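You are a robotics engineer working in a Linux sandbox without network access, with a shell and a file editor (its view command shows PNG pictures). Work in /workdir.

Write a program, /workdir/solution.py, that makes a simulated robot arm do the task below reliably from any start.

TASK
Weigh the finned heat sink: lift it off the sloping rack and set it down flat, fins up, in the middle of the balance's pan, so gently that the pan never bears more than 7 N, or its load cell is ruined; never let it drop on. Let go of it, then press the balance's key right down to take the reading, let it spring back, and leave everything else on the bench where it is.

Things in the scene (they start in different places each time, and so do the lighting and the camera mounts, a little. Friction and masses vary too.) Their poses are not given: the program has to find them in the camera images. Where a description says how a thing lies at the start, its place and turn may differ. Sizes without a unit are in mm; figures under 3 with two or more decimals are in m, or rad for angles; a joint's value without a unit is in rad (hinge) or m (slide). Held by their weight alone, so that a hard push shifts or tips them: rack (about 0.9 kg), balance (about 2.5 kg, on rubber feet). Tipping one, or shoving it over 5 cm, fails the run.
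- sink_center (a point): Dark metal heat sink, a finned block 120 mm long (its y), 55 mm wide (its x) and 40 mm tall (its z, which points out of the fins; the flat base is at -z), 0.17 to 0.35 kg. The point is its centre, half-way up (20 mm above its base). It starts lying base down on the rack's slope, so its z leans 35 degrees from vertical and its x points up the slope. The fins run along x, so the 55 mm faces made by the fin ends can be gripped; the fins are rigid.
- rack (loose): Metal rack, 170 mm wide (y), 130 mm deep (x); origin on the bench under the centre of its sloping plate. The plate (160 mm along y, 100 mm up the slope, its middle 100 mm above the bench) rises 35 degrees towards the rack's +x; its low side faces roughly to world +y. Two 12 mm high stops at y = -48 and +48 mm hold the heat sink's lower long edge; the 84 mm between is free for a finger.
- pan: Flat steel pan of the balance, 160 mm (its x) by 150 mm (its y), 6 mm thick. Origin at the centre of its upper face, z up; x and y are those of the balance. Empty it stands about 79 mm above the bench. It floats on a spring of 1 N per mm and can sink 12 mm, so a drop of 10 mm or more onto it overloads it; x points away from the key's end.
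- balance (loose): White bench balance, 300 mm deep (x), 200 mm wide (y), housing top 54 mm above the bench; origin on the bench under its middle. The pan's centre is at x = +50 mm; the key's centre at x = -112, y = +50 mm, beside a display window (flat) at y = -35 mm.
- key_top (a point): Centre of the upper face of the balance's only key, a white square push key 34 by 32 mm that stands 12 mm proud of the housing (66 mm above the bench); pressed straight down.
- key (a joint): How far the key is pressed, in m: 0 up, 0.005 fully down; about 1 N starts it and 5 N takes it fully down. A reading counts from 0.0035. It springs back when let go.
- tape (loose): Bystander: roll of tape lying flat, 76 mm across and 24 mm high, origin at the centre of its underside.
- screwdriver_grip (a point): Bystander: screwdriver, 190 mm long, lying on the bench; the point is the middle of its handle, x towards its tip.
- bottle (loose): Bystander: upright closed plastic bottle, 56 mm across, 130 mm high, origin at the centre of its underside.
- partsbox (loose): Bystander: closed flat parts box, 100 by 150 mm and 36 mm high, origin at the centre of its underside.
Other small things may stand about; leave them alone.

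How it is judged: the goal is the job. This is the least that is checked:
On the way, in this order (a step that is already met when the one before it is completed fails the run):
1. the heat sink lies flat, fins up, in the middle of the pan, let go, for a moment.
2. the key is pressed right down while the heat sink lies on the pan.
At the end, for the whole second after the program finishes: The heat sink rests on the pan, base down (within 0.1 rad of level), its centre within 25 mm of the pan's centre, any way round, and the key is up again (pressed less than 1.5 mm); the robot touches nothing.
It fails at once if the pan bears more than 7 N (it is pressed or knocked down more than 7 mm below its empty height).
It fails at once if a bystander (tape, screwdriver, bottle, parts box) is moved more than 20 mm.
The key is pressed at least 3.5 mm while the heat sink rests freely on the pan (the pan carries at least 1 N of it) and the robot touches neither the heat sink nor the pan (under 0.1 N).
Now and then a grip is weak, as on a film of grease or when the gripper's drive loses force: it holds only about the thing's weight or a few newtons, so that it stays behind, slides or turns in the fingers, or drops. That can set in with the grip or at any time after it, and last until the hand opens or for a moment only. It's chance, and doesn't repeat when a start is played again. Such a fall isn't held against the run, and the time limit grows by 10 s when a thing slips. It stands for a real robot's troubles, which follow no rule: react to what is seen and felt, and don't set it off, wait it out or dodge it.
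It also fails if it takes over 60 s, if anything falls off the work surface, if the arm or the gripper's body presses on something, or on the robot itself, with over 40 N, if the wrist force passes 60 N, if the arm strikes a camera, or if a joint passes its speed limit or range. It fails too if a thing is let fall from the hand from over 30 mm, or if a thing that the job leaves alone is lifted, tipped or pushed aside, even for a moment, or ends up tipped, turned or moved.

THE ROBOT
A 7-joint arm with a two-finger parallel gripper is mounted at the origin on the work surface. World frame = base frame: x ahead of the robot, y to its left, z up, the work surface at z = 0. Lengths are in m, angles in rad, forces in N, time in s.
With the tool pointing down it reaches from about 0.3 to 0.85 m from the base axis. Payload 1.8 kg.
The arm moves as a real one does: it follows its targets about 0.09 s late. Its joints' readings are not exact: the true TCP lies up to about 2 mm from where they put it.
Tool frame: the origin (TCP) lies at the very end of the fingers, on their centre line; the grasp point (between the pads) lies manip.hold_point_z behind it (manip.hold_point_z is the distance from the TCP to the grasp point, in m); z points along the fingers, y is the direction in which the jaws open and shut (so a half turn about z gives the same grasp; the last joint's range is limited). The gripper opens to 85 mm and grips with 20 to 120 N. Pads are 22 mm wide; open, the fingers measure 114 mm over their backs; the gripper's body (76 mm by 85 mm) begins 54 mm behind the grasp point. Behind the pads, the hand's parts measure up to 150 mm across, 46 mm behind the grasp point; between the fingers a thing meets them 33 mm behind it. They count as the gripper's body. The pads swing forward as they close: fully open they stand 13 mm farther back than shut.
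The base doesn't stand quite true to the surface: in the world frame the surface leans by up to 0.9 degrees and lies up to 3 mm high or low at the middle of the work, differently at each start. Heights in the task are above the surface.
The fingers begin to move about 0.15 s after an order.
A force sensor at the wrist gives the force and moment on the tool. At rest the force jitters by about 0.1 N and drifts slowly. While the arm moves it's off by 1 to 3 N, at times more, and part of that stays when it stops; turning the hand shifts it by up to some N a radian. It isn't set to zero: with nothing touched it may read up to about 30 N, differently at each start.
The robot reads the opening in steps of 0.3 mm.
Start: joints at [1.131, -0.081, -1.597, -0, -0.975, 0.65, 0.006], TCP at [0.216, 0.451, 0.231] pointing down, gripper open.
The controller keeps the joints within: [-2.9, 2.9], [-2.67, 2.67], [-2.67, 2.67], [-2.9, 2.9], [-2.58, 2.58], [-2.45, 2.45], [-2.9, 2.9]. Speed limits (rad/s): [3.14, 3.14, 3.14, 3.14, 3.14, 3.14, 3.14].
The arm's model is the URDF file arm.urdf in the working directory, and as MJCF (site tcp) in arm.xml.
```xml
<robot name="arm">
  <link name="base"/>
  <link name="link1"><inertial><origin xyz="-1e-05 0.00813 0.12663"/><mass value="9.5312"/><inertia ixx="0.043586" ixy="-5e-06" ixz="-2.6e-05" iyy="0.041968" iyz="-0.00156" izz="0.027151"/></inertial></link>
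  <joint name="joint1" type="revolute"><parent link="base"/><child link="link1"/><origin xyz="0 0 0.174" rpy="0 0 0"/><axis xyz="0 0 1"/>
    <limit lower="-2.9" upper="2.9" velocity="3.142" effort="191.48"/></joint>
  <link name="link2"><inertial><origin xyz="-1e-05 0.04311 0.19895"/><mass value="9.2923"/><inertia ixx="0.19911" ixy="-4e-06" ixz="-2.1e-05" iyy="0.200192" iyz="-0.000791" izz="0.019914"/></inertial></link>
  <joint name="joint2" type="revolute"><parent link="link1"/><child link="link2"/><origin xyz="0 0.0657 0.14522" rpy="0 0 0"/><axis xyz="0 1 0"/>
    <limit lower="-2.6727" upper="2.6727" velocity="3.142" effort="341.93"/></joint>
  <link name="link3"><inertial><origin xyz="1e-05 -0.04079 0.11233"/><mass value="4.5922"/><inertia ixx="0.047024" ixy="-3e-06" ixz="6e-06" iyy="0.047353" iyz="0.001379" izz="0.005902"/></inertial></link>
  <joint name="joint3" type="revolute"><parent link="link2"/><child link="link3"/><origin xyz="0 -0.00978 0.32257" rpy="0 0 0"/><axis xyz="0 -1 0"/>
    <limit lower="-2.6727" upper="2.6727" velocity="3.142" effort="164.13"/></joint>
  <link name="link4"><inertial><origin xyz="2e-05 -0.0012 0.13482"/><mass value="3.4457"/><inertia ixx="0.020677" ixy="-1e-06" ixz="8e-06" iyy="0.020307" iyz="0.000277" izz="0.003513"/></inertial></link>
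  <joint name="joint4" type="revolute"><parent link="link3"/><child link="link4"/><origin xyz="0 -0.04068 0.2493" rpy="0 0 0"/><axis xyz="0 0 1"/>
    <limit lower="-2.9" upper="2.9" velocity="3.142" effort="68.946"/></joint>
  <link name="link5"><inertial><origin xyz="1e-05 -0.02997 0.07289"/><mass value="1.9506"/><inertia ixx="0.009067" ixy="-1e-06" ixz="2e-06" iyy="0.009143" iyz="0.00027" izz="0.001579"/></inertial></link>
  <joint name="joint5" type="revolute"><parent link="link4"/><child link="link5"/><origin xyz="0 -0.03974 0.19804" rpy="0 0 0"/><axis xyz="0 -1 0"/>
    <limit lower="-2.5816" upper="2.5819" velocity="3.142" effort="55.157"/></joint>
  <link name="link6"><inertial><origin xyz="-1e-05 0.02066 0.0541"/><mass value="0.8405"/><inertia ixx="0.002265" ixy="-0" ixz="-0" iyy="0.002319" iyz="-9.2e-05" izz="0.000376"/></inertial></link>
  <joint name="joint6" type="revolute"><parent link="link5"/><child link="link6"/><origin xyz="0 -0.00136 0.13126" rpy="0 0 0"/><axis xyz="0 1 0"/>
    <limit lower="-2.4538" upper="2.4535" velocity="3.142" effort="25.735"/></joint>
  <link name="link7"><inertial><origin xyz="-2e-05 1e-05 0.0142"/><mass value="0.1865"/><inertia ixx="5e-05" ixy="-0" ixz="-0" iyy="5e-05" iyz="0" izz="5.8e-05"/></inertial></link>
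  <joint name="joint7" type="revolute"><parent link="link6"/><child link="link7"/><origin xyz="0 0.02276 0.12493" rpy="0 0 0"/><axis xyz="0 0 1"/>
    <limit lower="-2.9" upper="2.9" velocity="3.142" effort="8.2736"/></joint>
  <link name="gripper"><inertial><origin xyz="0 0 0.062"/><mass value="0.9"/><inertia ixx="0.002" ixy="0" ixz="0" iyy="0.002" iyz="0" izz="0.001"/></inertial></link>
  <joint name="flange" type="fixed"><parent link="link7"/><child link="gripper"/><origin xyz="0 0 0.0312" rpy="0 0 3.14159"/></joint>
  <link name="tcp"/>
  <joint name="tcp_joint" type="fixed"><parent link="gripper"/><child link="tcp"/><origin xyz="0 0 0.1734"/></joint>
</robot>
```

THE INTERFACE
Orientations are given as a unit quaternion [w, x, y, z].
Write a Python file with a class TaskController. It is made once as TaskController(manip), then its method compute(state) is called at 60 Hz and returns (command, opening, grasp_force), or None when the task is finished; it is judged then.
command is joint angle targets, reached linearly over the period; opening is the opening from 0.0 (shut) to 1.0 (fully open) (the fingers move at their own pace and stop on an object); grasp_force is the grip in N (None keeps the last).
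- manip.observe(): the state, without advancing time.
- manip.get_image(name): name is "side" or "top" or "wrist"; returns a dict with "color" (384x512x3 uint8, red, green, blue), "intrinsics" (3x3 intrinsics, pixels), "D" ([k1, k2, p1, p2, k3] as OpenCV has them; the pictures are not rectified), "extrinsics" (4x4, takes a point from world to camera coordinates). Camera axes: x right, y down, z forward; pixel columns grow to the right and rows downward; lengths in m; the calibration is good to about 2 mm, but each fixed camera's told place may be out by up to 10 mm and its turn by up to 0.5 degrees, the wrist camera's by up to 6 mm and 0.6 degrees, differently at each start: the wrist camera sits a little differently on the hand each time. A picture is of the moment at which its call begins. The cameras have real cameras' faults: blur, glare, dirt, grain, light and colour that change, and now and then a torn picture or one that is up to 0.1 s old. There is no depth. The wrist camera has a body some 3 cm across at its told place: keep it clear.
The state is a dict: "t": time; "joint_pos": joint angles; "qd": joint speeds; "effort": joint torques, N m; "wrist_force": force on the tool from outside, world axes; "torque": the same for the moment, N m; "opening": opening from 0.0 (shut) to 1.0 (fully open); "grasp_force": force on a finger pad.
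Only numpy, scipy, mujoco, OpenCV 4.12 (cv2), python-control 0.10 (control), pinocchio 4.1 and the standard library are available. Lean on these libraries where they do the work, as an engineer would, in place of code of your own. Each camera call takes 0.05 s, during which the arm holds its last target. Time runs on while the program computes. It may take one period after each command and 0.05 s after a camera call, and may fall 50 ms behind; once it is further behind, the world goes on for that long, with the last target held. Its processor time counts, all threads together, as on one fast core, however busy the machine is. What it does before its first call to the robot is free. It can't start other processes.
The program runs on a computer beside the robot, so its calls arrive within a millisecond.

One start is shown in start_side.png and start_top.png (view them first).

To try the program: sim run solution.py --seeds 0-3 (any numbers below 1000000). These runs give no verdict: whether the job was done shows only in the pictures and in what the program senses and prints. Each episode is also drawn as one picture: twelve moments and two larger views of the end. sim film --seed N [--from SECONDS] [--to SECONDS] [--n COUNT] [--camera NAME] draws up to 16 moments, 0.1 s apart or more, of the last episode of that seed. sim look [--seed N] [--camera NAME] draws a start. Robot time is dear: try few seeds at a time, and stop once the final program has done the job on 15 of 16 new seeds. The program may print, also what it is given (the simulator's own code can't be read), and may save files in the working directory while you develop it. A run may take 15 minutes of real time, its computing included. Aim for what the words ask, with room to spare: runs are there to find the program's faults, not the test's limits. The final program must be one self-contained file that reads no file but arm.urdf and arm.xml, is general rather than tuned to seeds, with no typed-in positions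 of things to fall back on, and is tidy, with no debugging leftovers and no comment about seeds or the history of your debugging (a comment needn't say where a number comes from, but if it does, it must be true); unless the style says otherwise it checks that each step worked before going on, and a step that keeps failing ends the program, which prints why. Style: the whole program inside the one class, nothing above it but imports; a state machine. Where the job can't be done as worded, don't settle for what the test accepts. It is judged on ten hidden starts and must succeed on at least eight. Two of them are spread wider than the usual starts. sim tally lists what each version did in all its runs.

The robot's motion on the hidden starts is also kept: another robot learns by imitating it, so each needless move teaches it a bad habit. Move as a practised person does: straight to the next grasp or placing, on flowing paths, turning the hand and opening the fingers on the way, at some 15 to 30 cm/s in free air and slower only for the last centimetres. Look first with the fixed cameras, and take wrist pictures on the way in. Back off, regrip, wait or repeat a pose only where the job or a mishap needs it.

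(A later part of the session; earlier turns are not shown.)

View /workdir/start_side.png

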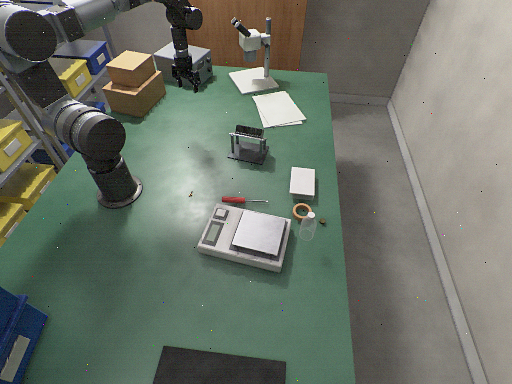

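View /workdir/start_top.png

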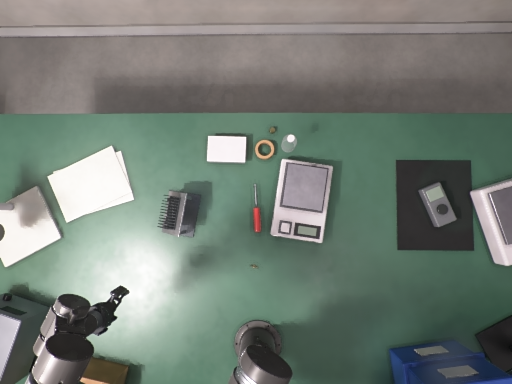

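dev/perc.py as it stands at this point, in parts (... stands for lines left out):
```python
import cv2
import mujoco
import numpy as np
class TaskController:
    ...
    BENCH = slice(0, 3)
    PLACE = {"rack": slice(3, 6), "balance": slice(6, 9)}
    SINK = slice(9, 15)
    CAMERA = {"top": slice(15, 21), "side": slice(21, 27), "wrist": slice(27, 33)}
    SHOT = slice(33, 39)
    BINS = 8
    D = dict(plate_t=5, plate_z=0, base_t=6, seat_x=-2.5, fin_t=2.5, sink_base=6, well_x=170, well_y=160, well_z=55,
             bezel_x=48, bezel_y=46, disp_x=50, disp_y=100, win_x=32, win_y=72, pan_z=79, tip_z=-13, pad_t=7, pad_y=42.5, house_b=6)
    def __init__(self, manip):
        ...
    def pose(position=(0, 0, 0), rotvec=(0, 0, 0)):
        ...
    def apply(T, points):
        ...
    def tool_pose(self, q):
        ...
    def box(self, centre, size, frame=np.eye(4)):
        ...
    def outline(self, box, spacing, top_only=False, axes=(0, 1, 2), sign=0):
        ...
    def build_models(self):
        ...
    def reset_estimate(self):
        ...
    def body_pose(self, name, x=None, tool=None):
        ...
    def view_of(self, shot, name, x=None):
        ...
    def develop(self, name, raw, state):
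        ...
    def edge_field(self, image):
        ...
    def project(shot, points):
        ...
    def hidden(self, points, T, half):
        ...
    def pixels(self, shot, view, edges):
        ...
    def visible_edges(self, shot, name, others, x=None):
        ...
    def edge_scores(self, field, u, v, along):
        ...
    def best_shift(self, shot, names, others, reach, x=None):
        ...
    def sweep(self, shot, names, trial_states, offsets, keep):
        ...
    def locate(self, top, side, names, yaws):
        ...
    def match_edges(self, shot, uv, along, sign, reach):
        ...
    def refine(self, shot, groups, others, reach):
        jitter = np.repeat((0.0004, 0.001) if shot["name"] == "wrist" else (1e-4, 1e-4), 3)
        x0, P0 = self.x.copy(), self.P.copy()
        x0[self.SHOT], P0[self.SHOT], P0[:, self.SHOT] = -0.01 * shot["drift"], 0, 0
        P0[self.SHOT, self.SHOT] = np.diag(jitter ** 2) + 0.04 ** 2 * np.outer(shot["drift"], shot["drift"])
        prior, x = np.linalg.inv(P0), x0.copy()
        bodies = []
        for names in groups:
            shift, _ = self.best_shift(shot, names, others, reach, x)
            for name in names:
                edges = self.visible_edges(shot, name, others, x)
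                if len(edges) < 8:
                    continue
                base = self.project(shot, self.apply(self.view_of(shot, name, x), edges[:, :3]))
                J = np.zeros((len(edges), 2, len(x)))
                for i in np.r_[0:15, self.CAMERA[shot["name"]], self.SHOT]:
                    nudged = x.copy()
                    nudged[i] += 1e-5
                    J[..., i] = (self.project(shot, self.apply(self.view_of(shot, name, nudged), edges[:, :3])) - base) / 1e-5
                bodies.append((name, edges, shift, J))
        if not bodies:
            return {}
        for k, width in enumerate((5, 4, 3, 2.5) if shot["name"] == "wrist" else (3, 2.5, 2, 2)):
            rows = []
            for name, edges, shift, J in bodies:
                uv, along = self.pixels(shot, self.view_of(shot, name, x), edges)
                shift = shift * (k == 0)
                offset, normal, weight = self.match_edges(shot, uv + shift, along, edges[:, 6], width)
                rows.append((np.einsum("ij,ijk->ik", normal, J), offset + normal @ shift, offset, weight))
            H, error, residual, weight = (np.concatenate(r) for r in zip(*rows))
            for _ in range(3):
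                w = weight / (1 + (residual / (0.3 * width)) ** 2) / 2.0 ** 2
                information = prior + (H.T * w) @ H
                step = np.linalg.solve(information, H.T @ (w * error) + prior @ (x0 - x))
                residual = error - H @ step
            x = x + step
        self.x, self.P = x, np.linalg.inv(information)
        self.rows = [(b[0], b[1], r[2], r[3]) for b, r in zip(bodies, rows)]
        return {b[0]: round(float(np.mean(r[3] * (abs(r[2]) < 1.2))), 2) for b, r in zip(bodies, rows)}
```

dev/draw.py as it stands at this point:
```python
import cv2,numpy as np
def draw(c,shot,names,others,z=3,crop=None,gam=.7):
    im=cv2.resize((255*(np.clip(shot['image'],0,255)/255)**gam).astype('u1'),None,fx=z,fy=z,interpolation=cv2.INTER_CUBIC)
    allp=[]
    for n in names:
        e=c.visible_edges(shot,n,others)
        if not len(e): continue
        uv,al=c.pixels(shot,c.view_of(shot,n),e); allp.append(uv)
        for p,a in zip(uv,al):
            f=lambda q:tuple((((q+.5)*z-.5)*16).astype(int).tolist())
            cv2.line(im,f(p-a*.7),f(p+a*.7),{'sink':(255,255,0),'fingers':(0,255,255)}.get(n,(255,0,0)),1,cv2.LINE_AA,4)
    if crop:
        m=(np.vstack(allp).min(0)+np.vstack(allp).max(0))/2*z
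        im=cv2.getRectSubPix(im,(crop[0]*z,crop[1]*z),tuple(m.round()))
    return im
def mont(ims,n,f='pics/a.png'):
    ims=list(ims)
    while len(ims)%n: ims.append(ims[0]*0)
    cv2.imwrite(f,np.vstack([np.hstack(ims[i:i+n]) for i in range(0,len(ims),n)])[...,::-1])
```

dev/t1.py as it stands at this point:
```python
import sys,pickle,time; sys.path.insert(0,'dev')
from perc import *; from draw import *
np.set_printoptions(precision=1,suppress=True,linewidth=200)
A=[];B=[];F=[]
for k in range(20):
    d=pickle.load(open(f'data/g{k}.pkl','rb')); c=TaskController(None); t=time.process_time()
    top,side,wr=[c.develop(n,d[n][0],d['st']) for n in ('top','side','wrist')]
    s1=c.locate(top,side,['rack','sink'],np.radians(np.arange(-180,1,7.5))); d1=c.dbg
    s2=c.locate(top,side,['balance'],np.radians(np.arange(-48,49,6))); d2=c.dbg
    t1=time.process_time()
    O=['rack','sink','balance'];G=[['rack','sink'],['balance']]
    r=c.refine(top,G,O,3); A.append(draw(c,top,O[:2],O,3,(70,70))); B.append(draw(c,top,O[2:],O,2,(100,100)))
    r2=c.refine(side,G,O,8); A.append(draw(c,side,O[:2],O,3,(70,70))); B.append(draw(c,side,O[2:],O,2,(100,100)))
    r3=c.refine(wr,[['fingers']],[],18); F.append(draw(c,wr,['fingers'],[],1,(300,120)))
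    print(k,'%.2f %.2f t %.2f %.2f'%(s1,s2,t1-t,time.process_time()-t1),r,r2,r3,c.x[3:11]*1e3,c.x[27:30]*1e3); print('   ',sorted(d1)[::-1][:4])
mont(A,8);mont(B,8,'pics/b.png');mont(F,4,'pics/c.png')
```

```bash
cd /workdir; cat > solution.py <<'E'
import cv2
import mujoco
import numpy as np
from scipy.interpolate import BSpline


class TaskController:
    """Moves a heat sink from its rack to a balance's pan and presses the balance's key.

    Seeing: edge models of the rack, the sink, the balance and the fingers are fitted to the pictures.
    One Kalman filter holds their poses, the lean of the bench and the errors of the three cameras.

    Doing: a state machine. Each state is a generator that yields once per control period and
    returns the name of the next state.
    """

    DT = 1 / 60
    UP = np.array([0.0, 0.0, 1.0])
    POSTURE = np.array([0, -0.081, -1.597, 0, -0.975, 0.65, 0])
    MAX_ENTRIES = 5         # how often one state may be entered before the program gives up

    CRUISE = 0.28           # m/s in free air
    CREEP = 0.012           # m/s when feeling for the pan or the key
    ACCELERATION = 0.7      # m/s^2
    TURN_RATE = 1.2         # rad/s
    CLEAR_HEIGHT = 0.18     # TCP height at which the held sink clears the rack and the bottle

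    SINK_HALF = np.array([0.0275, 0.06, 0.02])
    PAN_CENTRE = np.array([0.05, 0, 0.079])
    KEY_TOP = np.array([-0.112, 0.05, 0.066])
    GRIP_DEPTH = 0.013      # TCP below the sink's centre
    GRIP_FORCE = 60
    STROKE = 0.085

    # Layout of the filter's state. SHOT is the camera pose error peculiar to the latest picture.
    BENCH = slice(0, 3)
    PLACE = {"rack": slice(3, 6), "balance": slice(6, 9)}
    SINK = slice(9, 15)
    CAMERA = {"top": slice(15, 21), "side": slice(21, 27), "wrist": slice(27, 33)}
    SHOT = slice(33, 39)
    THINGS = ("rack", "sink", "balance")

    def __init__(self, manip):
        cv2.setNumThreads(1)
        self.manip = manip
        self.arm = mujoco.MjModel.from_xml_path("arm.xml")
        self.arm_data = mujoco.MjData(self.arm)
        self.lens_maps = {}
        self.build_models()
        self.reset_estimate()
        self.states = {
            "survey": self.survey, "reach": self.reach, "grip": self.grip, "carry": self.carry,
            "set_down": self.set_down, "release": self.release, "go_to_key": self.go_to_key,
            "press": self.press, "withdraw": self.withdraw, "search": self.search,
        }
        self.entries = dict.fromkeys(self.states, 0)
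        self.running = self.survey()
        self.sensed = self.q = self.last_q = None
        self.opening = 1.0

    # ------------------------------------------------------------------ state machine

    def compute(self, state):
        self.sensed = state
        if self.q is None:
            self.q = np.array(state["joint_pos"], float)
        self.last_q, before = self.q if self.last_q is None else self.last_q, self.q
        while True:
            try:
                next(self.running)
                self.last_q = before
                return self.q, self.opening, self.GRIP_FORCE
            except StopIteration as end:
                name = end.value
            if name in self.states and self.entries[name] >= self.MAX_ENTRIES:
                name = self.report(f"the step '{name}' keeps failing", "failed")
            if name not in self.states:
                return None
            self.entries[name] += 1
            self.running = self.states[name]()

    def report(self, message, next_state):
        print(f"{self.sensed['t']:.1f} s: {message} -> {next_state}")
        return next_state

    def survey(self):
        """Find the balance and the rack with the fixed cameras, and the wrist camera's mount from the fingers."""
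        yield
        top, side, wrist = self.snap("top"), self.snap("side"), self.snap("wrist")
        self.reset_estimate()
        if self.locate(top, side, ("balance",), np.radians(np.arange(-60, 61, 7.5))) < 0.25:
            return self.report("the balance is not to be seen", "survey")
        if self.locate(top, side, ("rack", "sink"), np.radians(np.arange(-180, 1, 9))) < 0.2:
            return self.report("the rack with the heat sink is not to be seen", "survey")
        self.refine(top, [("rack", "sink"), ("balance",)], 3)
        self.refine(side, [("rack", "sink"), ("balance",)], 8)
        self.refine(wrist, [("left_pad",), ("right_pad",)], 20)
        return "reach"

    def reach(self):
        """Bring the open fingers round the sink, correcting the aim with wrist pictures on the way in."""
        self.opening = 1.0
        start = self.tool_pose(self.q)
        flip = self.handier_side(start)
        goal = self.grasp_pose(flip)
        end, back = goal[:3, 3], -goal[:3, 2]
        via = [end + 0.15 * back, end + 0.09 * back, end + 0.04 * back]
        if np.linalg.norm(start[:3, 3] - end) < 0.13:
            via = [end + 0.7 * max((start[:3, 3] - end) @ back, 0.02) * back]
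        fits = []

        def look():
            fits.append(self.refine(self.snap("wrist"), [("rack", "sink")], 10 if fits else 20).get("sink", 0))

        outcome = yield from self.glide(via, lambda: self.grasp_pose(flip), turn=(0, -0.1),
                                        looks=[(-0.09, 0.09, look), (-0.04, 0.06, look)], guard=self.bump_guard(12))
        if outcome or max(fits, default=0) < 0.25:
            return self.report(outcome or "the heat sink is not where it was expected", "search")
        return "grip"

    def grip(self):
        """Close the fingers and check that they stop at the sink's width."""
        self.opening = 0.0
        widths = []
        for _ in range(75):
            yield
            widths.append(self.gap())
            if len(widths) > 18 and widths[-5] - widths[-1] < 0.0004:
                break
        if abs(self.gap() - 2 * self.SINK_HALF[0]) > 0.005:
            return self.report(f"the fingers stopped {1000 * self.gap():.0f} mm apart", "search")
        held = np.linalg.inv(self.tool_pose(self.sensed["joint_pos"])) @ self.body_pose("sink")
        square = self.pose((held[0, 3], 0, held[2, 3]))
        square[:3, :3] = np.round(held[:3, :3])
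        self.seat_sink("hand", square, (0.0003, 0.003, 0.002, 0.02, 0.003, 0.003))
        return "carry"

    def carry(self):
        """Lift the sink clear, level it on the way and stop just above the pan, watching the grip."""
        start = self.tool_pose(self.q)
        heading = self.body_pose("sink", tool=start)[:3, 1]
        self.place_yaw = np.arctan2(-heading[0], heading[1]) - self.x[self.PLACE["balance"]][2]
        end = self.place_pose(0.009)[:3, 3]
        lifted = start[:3, 3] - 0.03 * start[:3, 2]
        over_start, over_end = np.r_[lifted[:2], self.CLEAR_HEIGHT], np.r_[end[:2], self.CLEAR_HEIGHT]
        way = (over_end - over_start) / max(np.linalg.norm(over_end - over_start), 0.12)
        via = [lifted, over_start, over_start + 0.05 * way, over_end - 0.05 * way, over_end, end + 0.03 * self.UP]

        def look():
            shot = self.snap("wrist")
            self.refine(shot, [("sink",), ("balance",)], 6)

        outcome = yield from self.glide(via, lambda: self.place_pose(0.009), turn=(0.03, -0.07), end_speed=self.CREEP,
                                        looks=[(0.02, 0.07, look), (-0.045, 0.08, look)], guard=self.grip_guard)
        if outcome:
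            return self.report(outcome, "search")
        return "set_down"

    def set_down(self):
        """Creep down until the pan carries about the sink's weight."""
        trace = []
        outcome = yield from self.feel_down(trace, 1.3, 0.03, self.grip_guard)
        if outcome:
            return self.report(outcome, "search")
        yield from self.hold(0.1)
        return "release"

    def release(self):
        """Open the fingers and check that they have let go."""
        on_pan = np.linalg.inv(self.body_pose("balance")) @ self.body_pose("sink", tool=self.tool_pose(self.sensed["joint_pos"]))
        self.seat_sink("balance", on_pan, (0.003, 0.003, 0.002, 0.01, 0.01, 0.02))
        self.opening = 1.0
        for _ in range(60):
            yield
            if self.gap() > 0.072:
                return "go_to_key"
        return self.report("the fingers do not open", "release")

    def go_to_key(self):
        """Rise off the sink, check that it lies well on the pan, and shut the fingers on the way to the key."""
        start = self.tool_pose(self.q)
        end = self.key_pose(start)[:3, 3]
        height = self.apply(self.body_pose("balance"), self.PAN_CENTRE)[2] + 0.07
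        over_start, over_end = np.r_[start[:2, 3], height], np.r_[end[:2], height]
        via = [(start[:3, 3] + over_start) / 2, over_start, (over_start + over_end) / 2, over_end, end + 0.025 * self.UP]

        def look():
            self.refine(self.snap("wrist"), [("sink",), ("balance",)], 6)

        def shut():
            self.opening = 0.0

        outcome = yield from self.glide(via, lambda: self.key_pose(start), end_speed=self.CREEP,
                                        looks=[(0.02, 0.08, look), (0.06, self.CRUISE, shut)], guard=self.bump_guard(12))
        if outcome:
            return self.report(outcome, "failed")
        return "press"

    def press(self):
        """Press until the key is on its stop."""
        trace = []
        outcome = yield from self.feel_down(trace, 6.0, 0.025)
        yield from self.hold(0.2)
        return "withdraw"

    def withdraw(self):
        """Rise off the key so that it springs back."""
        goal = self.pose(0.05 * self.UP) @ self.tool_pose(self.q)
        yield from self.glide([], lambda: goal)
        yield from self.hold(0.1)
        return self.report("the reading is taken", "done")

    def search(self):
        self.opening = 1.0
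        yield from self.hold(0.6)
        goal = self.pose(0.06 * self.UP) @ self.tool_pose(self.q)
        yield from self.glide([], lambda: goal)
        yield from self.hold(0.3)
        self.snap("top"), self.snap("side"), self.snap("wrist")
        return "failed"

    # ------------------------------------------------------------------ goals and guards

    def gap(self):
        return self.STROKE * self.sensed["opening"]

    def grasp_pose(self, flip):
        """The tool round the sink's fin ends; on the rack a little uphill, so as not to press on the stops."""
        grasp = self.pose((0.001 * (self.support == "rack"), 0, -self.GRIP_DEPTH))
        grasp[:3, :3] = [[0, flip, 0], [flip, 0, 0], [0, 0, -1]]
        return self.body_pose("sink") @ grasp

    def handier_side(self, tool):
        """Of the two grasps half a turn apart, the one that keeps the last joint nearer its middle."""
        sink = self.body_pose("sink")
        return 1 if sink[:2, 1] @ sink[:2, 3] > 0 else -1

    def place_pose(self, height):
        """The tool pose that holds the sink level, its base at the given height over the pan's centre."""
        centre = self.PAN_CENTRE + (self.SINK_HALF[2] + height) * self.UP
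        held = self.body_pose("sink", tool=np.eye(4))
        return self.body_pose("balance") @ self.pose(centre, self.place_yaw * self.UP) @ np.linalg.inv(held)

    def key_pose(self, tool):
        """The tool upright just above the key, turned as the given pose is."""
        yaw = np.arctan2(tool[1, 0], tool[0, 0])
        above = self.apply(self.body_pose("balance"), self.KEY_TOP + 0.007 * self.UP)
        return self.pose(above, yaw * self.UP) @ self.pose(rotvec=(np.pi, 0, 0))

    def grip_guard(self):
        return "the heat sink has slipped out" if self.gap() < 0.048 else None

    def bump_guard(self, limit):
        """A check that speaks up when the wrist force leaves its recent level by more than the limit."""
        forces = []

        def guard():
            forces.append(self.sensed["wrist_force"])
            change = np.mean(forces[-3:], axis=0) - np.median(forces[-45:], axis=0)
            return "the hand has bumped into something" if np.linalg.norm(change) > limit else None
        return guard

    # ------------------------------------------------------------------ motion

    @staticmethod
    def pose(position=(0, 0, 0), rotvec=(0, 0, 0)):
        T = np.eye(4)
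        T[:3, :3] = cv2.Rodrigues(np.array(rotvec, float))[0]
        T[:3, 3] = position
        return T

    @staticmethod
    def apply(T, points):
        return points @ T[:3, :3].T + T[:3, 3]

    @staticmethod
    def difference(A, B):
        """The shift and the rotation vector that take pose B to pose A."""
        quat, turn = np.zeros(4), np.zeros(3)
        mujoco.mju_mat2Quat(quat, (A[:3, :3] @ B[:3, :3].T).ravel())
        mujoco.mju_quat2Vel(turn, quat, 1)
        return np.r_[A[:3, 3] - B[:3, 3], turn]

    def displaced(self, T, change):
        moved = self.pose(rotvec=change[3:]) @ T
        moved[:3, 3] = T[:3, 3] + change[:3]
        return moved

    def tool_pose(self, q):
        self.arm_data.qpos[:] = q
        mujoco.mj_kinematics(self.arm, self.arm_data)
        T = np.eye(4)
        T[:3, :3] = self.arm_data.site_xmat[0].reshape(3, 3)
        T[:3, 3] = self.arm_data.site_xpos[0]
        return T

    def command(self, target):
        """Step the joint targets to a tool pose; the spare freedom keeps the arm near its usual posture."""
        q, J = self.q.copy(), np.zeros((6, 7))
        pull = 0.1 * np.linalg.norm(self.difference(target, self.tool_pose(q))[:3]) / self.DT
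        for i in range(3):
            error = self.difference(target, self.tool_pose(q))
            mujoco.mj_comPos(self.arm, self.arm_data)
            mujoco.mj_jacSite(self.arm, self.arm_data, J[:3], J[3:], 0)
            bias = pull * (i == 0) * (self.POSTURE - q) * (0, 0, 0.3, 0, 1, 1, 0)
            q += bias + J.T @ np.linalg.solve(J @ J.T + 1e-4 * np.eye(6), error - J @ bias)
        step = q - self.q
        step /= max(1, np.abs(step).max() / (2.2 * self.DT))
        self.q = np.clip(self.q + step, self.arm.jnt_range[:, 0] + 0.03, self.arm.jnt_range[:, 1] - 0.03)

    def hold(self, seconds):
        for _ in range(round(seconds / self.DT)):
            yield

    def brake(self):
        step = self.q - self.last_q
        for share in np.linspace(0.85, 0, 7):
            self.q = self.q + share * step
            yield

    def plan(self, points, angle, turn, slow_spots, end_speed):
        """Per period along a B-spline over the points: position, share of the turn, and distance covered.

        Places along the path are distances from its start, or from its end if negative.
        """
        degree = min(3, len(points) - 1)
        knots = np.r_[np.zeros(degree), np.linspace(0, 1, len(points) - degree + 1), np.ones(degree)]
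        curve = BSpline(knots, np.array(points), degree)(np.linspace(0, 1, 400))
        along = np.r_[0, np.cumsum(np.linalg.norm(np.diff(curve, axis=0), axis=1) + 1e-7)]
        length = along[-1]
        s, ds = np.linspace(0, length, 300, retstep=True)
        curve = np.column_stack([np.interp(s, along, c) for c in curve.T])
        first, last = min(turn[0], 0.3 * length), max(length + turn[1], 0.6 * length)
        share = 0.5 - 0.5 * np.cos(np.pi * np.clip((s - first) / (last - first), 0, 1))
        bend = np.linalg.norm(np.gradient(np.gradient(curve, ds, axis=0), ds, axis=0), axis=1)
        speed = np.minimum(self.CRUISE, np.sqrt(1.5 * self.ACCELERATION / (bend + 1e-6)))
        speed = np.minimum(speed, self.TURN_RATE / (angle * np.gradient(share, ds) + 1e-6))
        speed = np.minimum(speed, max(end_speed, 0.025) + 3 * (length - s))
        for place, limit in slow_spots:
            near = np.abs(s - (place if place >= 0 else length + place)) < 0.006
            speed[near] = np.minimum(speed[near], limit)
        speed[0], speed[-1] = 0, end_speed
        speed = np.sqrt((speed ** 2 + 2 * self.ACCELERATION * np.abs(s[:, None] - s)).min(axis=1))
        times = np.r_[0, np.cumsum(2 * ds / (speed[1:] + speed[:-1]))]
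        ticks = np.arange(-5, times[-1] / self.DT + (1 if end_speed else 6)) * self.DT
        covered = np.convolve(np.interp(ticks, times, s), np.ones(6) / 6, "valid")[1:]
        return np.column_stack([np.interp(covered, s, c) for c in curve.T]), np.interp(covered, s, share), covered

    def glide(self, via, goal, turn=(0, 0), looks=(), guard=None, end_speed=0.0):
        """Flow past the via points to goal(), which may be revised on the way.

        Each look is (place, speed limit there, action). Returns None on arrival, or the complaint of
        the guard or of an action after braking.
        """
        start, planned = self.tool_pose(self.q), goal()
        rotation = self.difference(planned, start)[3:]
        path, shares, covered = self.plan([start[:3, 3], *via, planned[:3, 3]], np.linalg.norm(rotation), turn,
                                          [look[:2] for look in looks], end_speed)
        due = sorted(((place if place >= 0 else covered[-1] + place, action) for place, _, action in looks), key=lambda d: d[0])
        wanted, eased, correction = np.zeros((3, 6))
        i = 0
        while i < len(path) or np.abs(wanted - correction)[:3].max() > 0.0007:
            k = min(i, len(path) - 1)
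            complaint = guard and guard()
            if not complaint and due and covered[k] >= due[0][0]:
                complaint = due.pop(0)[1]()
                wanted = self.difference(goal(), planned)
            if complaint:
                yield from self.brake()
                return complaint
            eased += 0.2 * (wanted * shares[k] - eased)
            correction += 0.2 * (eased - correction)
            nominal = self.displaced(start, np.r_[path[k] - start[:3, 3], shares[k] * rotation])
            self.command(self.displaced(nominal, correction))
            i += 1
            yield

    def feel_down(self, trace, threshold, depth, guard=None):
        """Creep down until the upward force rises by the threshold; trace gathers (height, force)."""
        target = self.tool_pose(self.q)
        for _ in range(round(depth / self.CREEP / self.DT)):
            trace.append((self.tool_pose(self.sensed["joint_pos"])[2, 3], self.sensed["wrist_force"][2]))
            forces = [force for _, force in trace]
            if len(forces) > 12 and np.mean(forces[-4:]) - np.median(forces[:min(len(forces) - 6, 30)]) > threshold:
                return None
            if guard and guard():
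                return guard()
            target[2, 3] -= self.CREEP * self.DT
            self.command(target)
            yield
        return "nothing was felt"

    # ------------------------------------------------------------------ models

    def box(self, centre, size, frame=np.eye(4)):
        """A box given in mm, as its pose and half sizes in m."""
        return frame @ self.pose(np.array(centre) / 1000), np.array(size) / 2000

    def outline(self, box, spacing, top_only=False, axes=(0, 1, 2), contrast=0):
        """Samples of a box's edges, as rows of point, direction and contrast (+1 lighter inside, -1 darker, 0 either)."""
        T, half = box
        rows = []
        for axis in axes:
            if half[axis] < 0.003 or (top_only and axis == 2):
                continue
            b, c = [i for i in range(3) if i != axis]
            count = max(2, round(2000 * half[axis] / spacing))
            for side_b in (-1, 1):
                for side_c in (1,) if top_only else (-1, 1):
                    points = np.zeros((count, 3))
                    points[:, axis] = 0.92 * half[axis] * ((2 * np.arange(count) + 1) / count - 1)
                    points[:, b], points[:, c] = side_b * half[b], side_c * half[c]
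                    direction = T[:3, axis] * side_b * (1 if axis == 0 else -1)
                    rows.append(np.c_[self.apply(T, points), np.tile(np.r_[direction, contrast], (count, 1))])
        return np.vstack(rows)

    def pad_outline(self, side):
        """Samples of the outline of a fully open finger's tip as the wrist camera sees it."""
        inner, outer, tip = 42.5 * side, 49.5 * side, -13.5
        corners = np.array([(10.5, outer, tip - 14), (10.5, outer, tip), (10.5, inner, tip), (-10.5, inner, tip),
                            (-10.5, inner, tip - 20)]) / 1000
        return np.array([np.r_[a + share * (b - a), side * (a - b) / np.linalg.norm(b - a), -1]
                         for a, b in zip(corners, corners[1:]) for share in np.linspace(0.2, 0.8, 8)])

    def build_models(self):
        """Shapes in each thing's own frame: the task's sizes, and details measured in wrist pictures."""
        box, outline = self.box, self.outline
        slope = self.pose((0, 0, 0.1), (0, -np.radians(35), 0))
        self.rack_seat = slope @ self.pose((-0.0025, 0, 0.02))
        foot = box((0, 0, 3), (130, 170, 6))
        plate = box((0, 0, -2.5), (100, 160, 5), slope)
        block = box((0, 0, 0), 2000 * self.SINK_HALF)
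        base = box((0, 0, -17), (55, 120, 6))
        fins = [box((0, y, 3), (55, 2.5, 34)) for y in np.linspace(-58.75, 58.75, 12)]
        housing = box((0, 0, 30), (300, 200, 48))
        pan = box((50, 0, 76), (160, 150, 6))
        key = box((-112, 50, 60), (34, 32, 12))
        markings = [(box((50, 0, 55), (170, 160, 0)), 24, -1), (box((-112, 50, 55), (48, 46, 0)), 12, -1),
                    (box((-112, -35, 55), (50, 100, 0)), 12, -1), (box((-112, -35, 55), (32, 72, 0)), 12, 1)]
        self.solids = {"rack": [foot, plate], "sink": [block], "balance": [housing, pan, key]}
        self.edges = {
            "rack": np.vstack([outline(foot, 14, True), outline(plate, 10, True)]),
            "sink": outline(block, 9),
            "fins": np.vstack([outline(base, 8, axes=(0, 1)), *(outline(fin, 14, True) for fin in fins),
                               *(outline(fin, 12, axes=(2,)) for fin in (fins[0], fins[-1]))]),
            "balance": np.vstack([outline(housing, 22), outline(pan, 18, True), outline(key, 10, True, contrast=1),
                                  *(outline(shape, spacing, True, contrast=sign) for shape, spacing, sign in markings)]),
            "left_pad": self.pad_outline(-1),
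            "right_pad": self.pad_outline(1),
        }

    def hand_solids(self, gap):
        """Boxes, in the tool frame, for the parts of the hand that block the wrist camera's view."""
        parts = [self.box((0, 0, -104), (40, 200, 40))]
        for side in (-1, 1):
            parts.append(self.box((0, side * (500 * gap + 6), -30), (25, 14, 48)))
            parts.append(self.box((0, side * (500 * gap + 17), -72), (30, 50, 44)))
        return parts

    # ------------------------------------------------------------------ estimate

    def reset_estimate(self):
        self.x = np.zeros(self.SHOT.stop)
        sigma = np.full(len(self.x), 1e-4)
        sigma[self.BENCH] = 0.002, 0.007, 0.007
        for place in self.PLACE.values():
            sigma[place] = 0.05, 0.05, 0.2
        for name, camera in self.CAMERA.items():
            sigma[camera] = np.repeat((0.003, 0.005) if name == "wrist" else (0.005, 0.004), 3)
        self.P = np.diag(sigma ** 2)
        self.seat_sink("rack", self.rack_seat, (0.0005, 0.008, 0.0002, 0.002, 0.002, 0.005))

    def seat_sink(self, support, seat, sigma):
        """From now on reckon the sink's pose from the given seat on the support, with that uncertainty."""
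        self.support, self.seat = support, seat
        self.x[self.SINK], self.P[self.SINK], self.P[:, self.SINK] = 0, 0, 0
        self.P[self.SINK, self.SINK] = np.diag(np.square(sigma))

    def body_pose(self, name, x=None, tool=None):
        x = self.x if x is None else x
        if name == "bench":
            height, roll, pitch = x[self.BENCH]
            return self.pose((0, 0, height + 0.55 * pitch), (roll, pitch, 0))
        if name == "sink":
            offset = x[self.SINK]
            return self.body_pose(self.support, x, tool) @ self.seat @ self.pose(offset[:3], offset[3:])
        if name in self.PLACE:
            px, py, yaw = x[self.PLACE[name]]
            return self.body_pose("bench", x) @ self.pose((px, py, 0), (0, 0, yaw))
        return tool

    def view_of(self, shot, name, x=None):
        """A body's pose in the frame of the camera that took the shot."""
        x = self.x if x is None else x
        error = x[self.CAMERA[shot["name"]]]
        if (self.support if name == "sink" else name) in ("bench", *self.PLACE):
            error = error + x[self.SHOT]
        return np.linalg.inv(shot["camera"] @ self.pose(error[:3], error[3:])) @ self.body_pose(name, x, shot["tool"])

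    # ------------------------------------------------------------------ pictures

    def snap(self, name):
        state = self.manip.observe()
        return self.develop(name, self.manip.get_image(name), state)

    def develop(self, name, raw, state):
        """A shot: the rectified picture, its edge field, and where the camera was and how fast it moved."""
        K = np.array(raw["intrinsics"], float)
        if name not in self.lens_maps:
            size = raw["color"].shape[1::-1]
            self.lens_maps[name] = cv2.initUndistortRectifyMap(K, np.array(raw["D"], float), None, K, size, cv2.CV_16SC2)
        image = cv2.remap(raw["color"], *self.lens_maps[name], cv2.INTER_LINEAR, borderMode=cv2.BORDER_REPLICATE)
        image = cv2.GaussianBlur(image.astype(np.float32), (5, 5), 1.0 if name == "wrist" else 0.6)
        tool, camera = self.tool_pose(state["joint_pos"]), np.linalg.inv(raw["extrinsics"])
        drift = np.zeros(6)
        if name == "wrist":
            later = self.tool_pose(state["joint_pos"] + 0.01 * state["qd"]) @ np.linalg.inv(tool) @ camera
            drift = self.difference(np.linalg.inv(camera) @ later, np.eye(4)) / 0.01
        return {"name": name, "image": image, "field": self.edge_field(image), "K": K, "camera": camera,
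                "tool": tool, "drift": drift, "hand": self.hand_solids(self.STROKE * state["opening"])}

    @staticmethod
    def edge_field(image):
        """Per pixel, the edge direction as a doubled angle, weighted by strength against the local contrast."""
        gx, gy = cv2.Sobel(image, -1, 1, 0, scale=1 / 8), cv2.Sobel(image, -1, 0, 1, scale=1 / 8)
        xx, yy, xy = (cv2.transform(a, np.full((1, 3), 1 / 3)) for a in (gx * gx, gy * gy, gx * gy))
        energy = xx + yy
        scale = 1 / (energy + cv2.blur(energy, (15, 15)) + 4 * np.median(energy[::8, ::8]) + 0.5)
        return cv2.GaussianBlur(cv2.merge([(xx - yy) * scale, 2 * xy * scale]), (5, 5), 0.8)

    def project(self, shot, view, points):
        points = self.apply(view, points) @ shot["K"].T
        return points[:, :2] / np.maximum(points[:, 2:], 0.02)

    def pixels(self, shot, view, edges):
        """Where edge samples fall in the picture, and their directions there."""
        uv = self.project(shot, view, edges[:, :3])
        along = self.project(shot, view, edges[:, :3] + 0.001 * edges[:, 3:6]) - uv
        return uv, along / (np.linalg.norm(along, axis=1, keepdims=True) + 1e-9)

    def visible_edges(self, shot, name, x=None, others=THINGS):
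        """The samples of a body's edges that are inside the picture and not hidden by a body or the hand."""
        edges = self.edges["fins" if name == "sink" and shot["name"] == "wrist" else name]
        if name not in self.solids:
            return edges
        view = self.view_of(shot, name, x)
        uv, points = self.project(shot, view, edges[:, :3]), self.apply(view, edges[:, :3])
        seen = (points[:, 2] > 0.03) & (uv > 6).all(1) & (uv < np.array(shot["image"].shape[1::-1]) - 6).all(1)
        for other in (*others, "hand"):
            view = self.view_of(shot, other, x)
            for T, half in self.solids.get(other, shot["hand"] if shot["name"] == "wrist" else []):
                T, half = view @ T, half[:, None] - 0.0004
                eye, rays = -T[:3, :3].T @ T[:3, 3:], T[:3, :3].T @ points.T + 1e-12
                a, b = (-half - eye) / rays, (half - eye) / rays
                enter, leave = np.minimum(a, b).max(0), np.maximum(a, b).min(0)
                seen &= (enter >= leave) | (enter >= 1) | (leave <= 0)
        return edges[seen]

    @staticmethod
    def edge_scores(field, u, v, along):
        """For each row of pixel positions, how well the picture's edges there run in the given directions."""
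        samples = cv2.remap(field, u.astype(np.float32, copy=False), v.astype(np.float32, copy=False), cv2.INTER_NEAREST)
        wanted = np.c_[along[:, 1] ** 2 - along[:, 0] ** 2, -2 * along[:, 0] * along[:, 1]].astype(np.float32)
        return np.einsum("ij,j->i", samples.reshape(len(u), -1), wanted.ravel()) / len(along)

    def best_shift(self, shot, bodies, reach, x):
        """The shift in pixels that best lays the bodies' edge samples on the picture, and its score."""
        uv, along = map(np.vstack, zip(*(self.pixels(shot, self.view_of(shot, name, x), e) for name, e in bodies.items())))
        if len(uv) < 12:
            return np.zeros(2), 0.0
        steps = np.arange(-reach, reach + 1, 1 if reach <= 10 else 2, dtype=np.float32)
        shifts, uv = np.stack(np.meshgrid(steps, steps), -1).reshape(-1, 2), uv.astype(np.float32)
        scores = self.edge_scores(shot["field"], uv[:, 0] + shifts[:, :1], uv[:, 1] + shifts[:, 1:], along)
        best = np.argmax(scores * (1 - 0.1 * (shifts ** 2).sum(1) / reach ** 2))
        return shifts[best], scores[best]

    def sweep(self, shot, names, x, offsets):
        """The edge score of the bodies for each offset by which they might be moved over the bench."""
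        points, along = [], []
        for name in names:
            view, edges = self.view_of(shot, name, x), self.visible_edges(shot, name, x, names)
            edges = edges[::max(1, len(edges) * len(names) // 70)]
            points.append(self.apply(view, edges[:, :3]))
            along.append(self.pixels(shot, view, edges)[1])
        u, v, w = (shot["K"] @ np.vstack(points).T).astype(np.float32)
        du, dv, dw = (shot["K"] @ self.view_of(shot, "bench")[:3, :2] @ offsets.T).astype(np.float32)[..., None]
        depth = w + dw
        return self.edge_scores(shot["field"], (u + du) / depth, (v + dv) / depth, np.vstack(along))

    def locate(self, top, side, names, yaws):
        """Search the arm's reach for a thing in the top view, and let the side view help choose; returns the score."""
        place = self.PLACE[names[0]]
        trials = np.tile(self.x, (len(yaws), 1))
        trials[:, place] = [(0.55, 0, yaw) for yaw in yaws]
        spots = np.mgrid[0.28:0.82:0.009, -0.54:0.54:0.009].reshape(2, -1).T
        spots = spots[np.linalg.norm(spots, axis=1) < 0.85]
        if "rack" in names:
            spots = spots[np.linalg.norm(spots - self.x[self.PLACE["balance"]][:2], axis=1) > 0.15]
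        table = np.array([self.sweep(top, names, x, spots - x[place][:2]) for x in trials])
        ranked = []
        for _ in range(6):
            i, j = np.unravel_index(np.argmax(table), table.shape)
            table[max(0, i - 1):i + 2, np.linalg.norm(spots - spots[j], axis=1) < 0.02] = -1
            x = trials[i].copy()
            x[place][:2] = spots[j]
            seen = [{name: self.visible_edges(shot, name, x, names) for name in names} for shot in (top, side)]
            for turn in (-0.05, 0, 0.05):
                x[place][2] = yaws[i] + turn
                ranked.append(((self.best_shift(top, seen[0], 2, x)[1] + self.best_shift(side, seen[1], 7, x)[1]) / 2, x.copy()))
        score, self.x = max(ranked, key=lambda entry: entry[0])
        return score

    @staticmethod
    def match_edges(shot, uv, along, contrast, reach):
        """Across each edge sample, the offset to the likeliest edge in the picture, with the normal and a weight."""
        normal = np.c_[-along[:, 1], along[:, 0]]
        steps = np.arange(-reach - 1, reach + 1.1, 0.5)
        line = uv[:, None] + steps[:, None] * normal[:, None]
        profile = sum(cv2.remap(shot["image"], (line + k * along[:, None]).astype(np.float32), None, cv2.INTER_LINEAR,
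                                borderMode=cv2.BORDER_REPLICATE) for k in (-1, 1)) / 2
        slope = profile[:, 2:] - profile[:, :-2]
        strength = np.sqrt(np.einsum("ijk,ijk->ij", slope, slope))
        middle = strength[:, 1:-1]
        peak = (middle >= strength[:, :-2]) & (middle > strength[:, 2:]) & (slope[:, 1:-1, 1] * contrast[:, None] >= 0)
        merit = peak * np.sqrt(middle) * np.exp(-(steps[2:-2] / reach) ** 2)
        rows, best = np.arange(len(uv)), merit.argmax(1)
        a, b, c = (strength[rows, best + k] for k in range(3))
        offset = steps[best + 2] + 0.25 * np.clip((c - a) / np.maximum(2 * b - a - c, 1e-6), -1, 1)
        return offset, normal, (merit[rows, best] > 0) * b ** 2 / (b ** 2 + 50)

    def pixel_jacobian(self, shot, name, edges, x):
        base = self.project(shot, self.view_of(shot, name, x), edges[:, :3])
        J = np.zeros((len(edges), 2, len(x)))
        carrier = self.support if name == "sink" else name
        columns = [self.CAMERA[shot["name"]]] + [self.SINK] * (name == "sink")
        if carrier in ("bench", *self.PLACE):
            columns += [self.BENCH, self.PLACE.get(carrier, slice(0, 0))]
        for i in np.r_[tuple(columns)]:
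            nudged = x.copy()
            nudged[i] += 1e-5
            J[..., i] = (self.project(shot, self.view_of(shot, name, nudged), edges[:, :3]) - base) / 1e-5
        if carrier in ("bench", *self.PLACE):
            J[..., self.SHOT] = J[..., self.CAMERA[shot["name"]]]
        return J

    def refine(self, shot, groups, reach):
        """Iterated Kalman update from the edges of groups of bodies, each sought within reach pixels.

        Returns for each body the share of its edge samples that lie on an edge in the picture.
        """
        x0, P0 = self.x.copy(), self.P.copy()
        x0[self.SHOT], P0[self.SHOT], P0[:, self.SHOT] = -0.01 * shot["drift"], 0, 0
        jitter = np.repeat((0.0005, 0.001) if shot["name"] == "wrist" else (1e-4, 1e-4), 3)
        P0[self.SHOT, self.SHOT] = np.diag(jitter ** 2) + 0.04 ** 2 * np.outer(shot["drift"], shot["drift"])
        prior, x = np.linalg.inv(P0), x0
        bodies = []
        for names in groups:
            seen = {name: self.visible_edges(shot, name, x) for name in names}
            shift, _ = self.best_shift(shot, seen, reach, x)
            bodies += [(name, e, shift, self.pixel_jacobian(shot, name, e, x)) for name, e in seen.items() if len(e) >= 12]
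        if not bodies:
            return {}
        for k, width in enumerate((5, 4, 3, 2.5) if shot["name"] == "wrist" else (3, 2.5, 2, 2)):
            rows = []
            for name, edges, shift, J in bodies:
                uv, along = self.pixels(shot, self.view_of(shot, name, x), edges)
                shift = shift * (k == 0)
                offset, normal, weight = self.match_edges(shot, uv + shift, along, edges[:, 6], width)
                rows.append((np.einsum("ij,ijk->ik", normal, J), offset + normal @ shift, offset, weight))
            H, error, residual, weight = map(np.concatenate, zip(*rows))
            for _ in range(3):
                trust = weight / (1 + (residual / (0.3 * width)) ** 2) / 2.0 ** 2
                information = prior + np.einsum("ij,ik->jk", H * trust[:, None], H)
                step = np.linalg.solve(information, H.T @ (trust * error) + prior @ (x0 - x))
                residual = error - H @ step
            x = x + step
        self.x, self.P = x, np.linalg.inv(information)
        self.x[self.SHOT] = 0
        return {body[0]: np.mean(row[3] * (np.abs(row[2]) < 1.5)) for body, row in zip(bodies, rows)}
E
cat > dev/draw.py <<'E'
import cv2,numpy as np
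def draw(c,shot,names,z=3,crop=None,gam=.7):
    im=cv2.resize((255*(np.clip(shot['image'],0,255)/255)**gam).astype('u1'),None,fx=z,fy=z,interpolation=cv2.INTER_CUBIC)
    allp=[]
    for n in names:
        e=c.visible_edges(shot,n)
        if not len(e): continue
        uv,al=c.pixels(shot,c.view_of(shot,n),e); allp.append(uv)
        for p,a in zip(uv,al):
            f=lambda q:tuple((((q+.5)*z-.5)*16).astype(int).tolist())
            cv2.line(im,f(p-a*1.2),f(p+a*1.2),{'sink':(255,255,0),'left_pad':(0,255,255),'right_pad':(0,255,255)}.get(n,(255,0,0)),1,cv2.LINE_AA,4)
    if crop:
        m=(np.vstack(allp).min(0)+np.vstack(allp).max(0))/2*z
        im=cv2.getRectSubPix(im,(crop[0]*z,crop[1]*z),tuple(m.round()))
    return im
def mont(ims,n,f='pics/a.png'):
    ims=list(ims)
    while len(ims)%n: ims.append(ims[0]*0)
    cv2.imwrite(f,np.vstack([np.hstack(ims[i:i+n]) for i in range(0,len(ims),n)])[...,::-1])
E
cat > dev/t1.py <<'E'
import sys,pickle,time; sys.path[:0]=['dev','.']
from solution import *; from draw import *
np.set_printoptions(precision=1,suppress=True,linewidth=200)
F=[];X=[]
for k in range(20):
    d=pickle.load(open(f'data/g{k}.pkl','rb')); c=TaskController(None); t=time.process_time()
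    top,side,wr=[c.develop(n,d[n][0],d['st']) for n in ('top','side','wrist')]
    s2=c.locate(top,side,('balance',),np.radians(np.arange(-60,61,7.5)))
    s1=c.locate(top,side,('rack','sink'),np.radians(np.arange(-180,1,9)))
    t1=time.process_time()
    G=[['rack','sink'],['balance']]
    r=c.refine(top,G,3); r2=c.refine(side,G,8)
    r3=c.refine(wr,[['left_pad'],['right_pad']],20); t2=time.process_time(); F.append(draw(c,wr,['left_pad','right_pad'],2,(260,70))); X.append(c.x[27:33]*1e3)
    print(k,'%.2f %.2f t %.2f %.2f'%(s1,s2,t1-t,t2-t1),np.array(list(r3.values()))*100,c.x[3:11]*1e3,c.x[27:33]*1e3)
print(np.mean(X,0),np.std(X,0))
mont(F,3)
E
OMP_NUM_THREADS=1 python dev/t1.py
```

View /workdir/pics/a.png

```text
0 0.36 0.49 t 0.50 0.06 [90.6 67.4] [  523.   -321.6 -2189.6   549.    201.3    85.8    -0.1     5.6] [-1.2 -3.3  0.4  1.4  0.2  2.8]
1 0.34 0.48 t 0.52 0.06 [75.1 69.6] [  516.9   126.6 -1532.4   604.6  -159.5   -36.     -0.1     4.8] [ 4.3 -2.4  0.4  1.1  2.   0.4]
2 0.37 0.46 t 0.46 0.06 [54.6 68.7] [  620.9  -187.7 -1750.3   574.7   215.   -179.3    -0.1     0.6] [-0.4 -4.  -2.7  1.2 -0.5 -2.6]
3 0.35 0.48 t 0.42 0.06 [55.2 70.5] [  475.4   112.8 -1792.5   553.6  -160.5  -133.4    -0.1    -1.3] [ 0.2 -0.2  2.4  0.5  0.3  1.1]
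4 0.29 0.43 t 0.54 0.06 [97.8 49.3] [  601.7  -117.8 -1922.8   471.    314.4  -138.7    -0.1     6.4] [ 0.3  2.5 -1.4 -1.1  0.3  1.7]
5 0.34 0.47 t 0.50 0.06 [75.1 39.2] [  388.3   258.4 -2218.1   563.8  -216.6  -183.4    -0.      0.5] [-0.7  4.6 -2.  -1.9 -0.5 -1.2]
6 0.30 0.47 t 0.47 0.06 [75.4 69.9] [  500.3  -249.5 -1683.2   538.9   238.4   -68.6    -0.1    -4.7] [-1.1 -1.3  3.5  0.9 -0.4  2.1]
7 0.37 0.50 t 0.39 0.06 [61.  70.6] [  510.3   176.7 -2536.7   518.1  -315.7   132.5    -0.     -2.9] [ 2.  -0.4  1.2  0.4  1.1  1.6]
8 0.35 0.50 t 0.41 0.07 [69.6 62.2] [  485.5  -296.9 -1889.1   534.7   258.1   -60.8    -0.1    -3.1] [ 2.6 -1.8  0.2  0.7  0.2 -3.5]
9 0.28 0.47 t 0.52 0.07 [67.7 55.6] [  508.    274.  -1571.8   506.7  -255.7   169.4    -0.      2. ] [-1.7 -0.6  0.5  0.3 -0.9 -0.2]
10 0.35 0.48 t 0.50 0.07 [92.4 78.5] [  514.6  -145.2 -1926.3   606.2   269.5   131.     -0.      4.2] [ 4.  -2.2 -2.5  0.6  2.   0.8]
11 0.31 0.43 t 0.50 0.08 [98.6 71.2] [  496.8  -275.1 -2609.8   595.4   227.4  -146.7    -0.      0.3] [-0.8 -3.6 -1.8  1.3 -0.3 -0.8]
12 0.31 0.47 t 0.55 0.07 [64.4 72.4] [  550.8   273.3 -2241.1   496.5  -228.1  -152.5    -0.1    -7. ] [ 1.1  1.1  4.3  0.2  0.1 -0.5]
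13 0.32 0.49 t 0.52 0.06 [68.7 72.2] [  517.    303.5 -1908.9   581.5  -303.5  -199.5    -0.     -2.2] [-2.3 -0.7  2.7  0.6 -1.5 -1.2]
14 0.32 0.49 t 0.67 0.07 [87.9 72.3] [  586.6   336.9 -1209.2   491.8  -301.3    92.1    -0.      3.7] [-0.6 -2.4  0.8  1.1 -0.3 -0.3]
15 0.39 0.50 t 0.58 0.07 [66.3 73.5] [  493.2  -236.7 -2548.6   490.    191.7   -65.4    -0.1     4.9] [ 5.5 -0.1  3.4  0.5  1.9 -1.2]
16 0.33 0.49 t 0.59 0.07 [56.6 79. ] [  583.9   224.8 -1671.5   641.3  -119.6   140.4    -0.     -2.9] [ 1.9 -3.2  3.3  1.6  0.4 -0.7]
17 0.35 0.47 t 0.68 0.10 [68.3 46.9] [  596.8  -200.5 -1841.    449.5   248.3    42.9    -0.1    -2.2] [ 1.7  2.4  3.8 -0.5 -0.1 -1.4]
18 0.38 0.48 t 0.85 0.10 [68.2 51.4] [  625.6   346.7 -1274.5   585.2  -192.9    50.3    -0.     -4.4] [-0.3 -4.3  2.   1.8 -0.7 -2.1]
19 0.38 0.48 t 0.81 0.10 [52.4 78.7] [  425.5   153.6 -2005.8   545.9  -147.2    21.6    -0.1     2.6] [ 3.7 -1.1  0.7  0.5  1.1 -2.4]
[ 0.9 -1.   1.   0.6  0.2 -0.4] [2.1 2.3 2.1 0.9 0.9 1.6]
```

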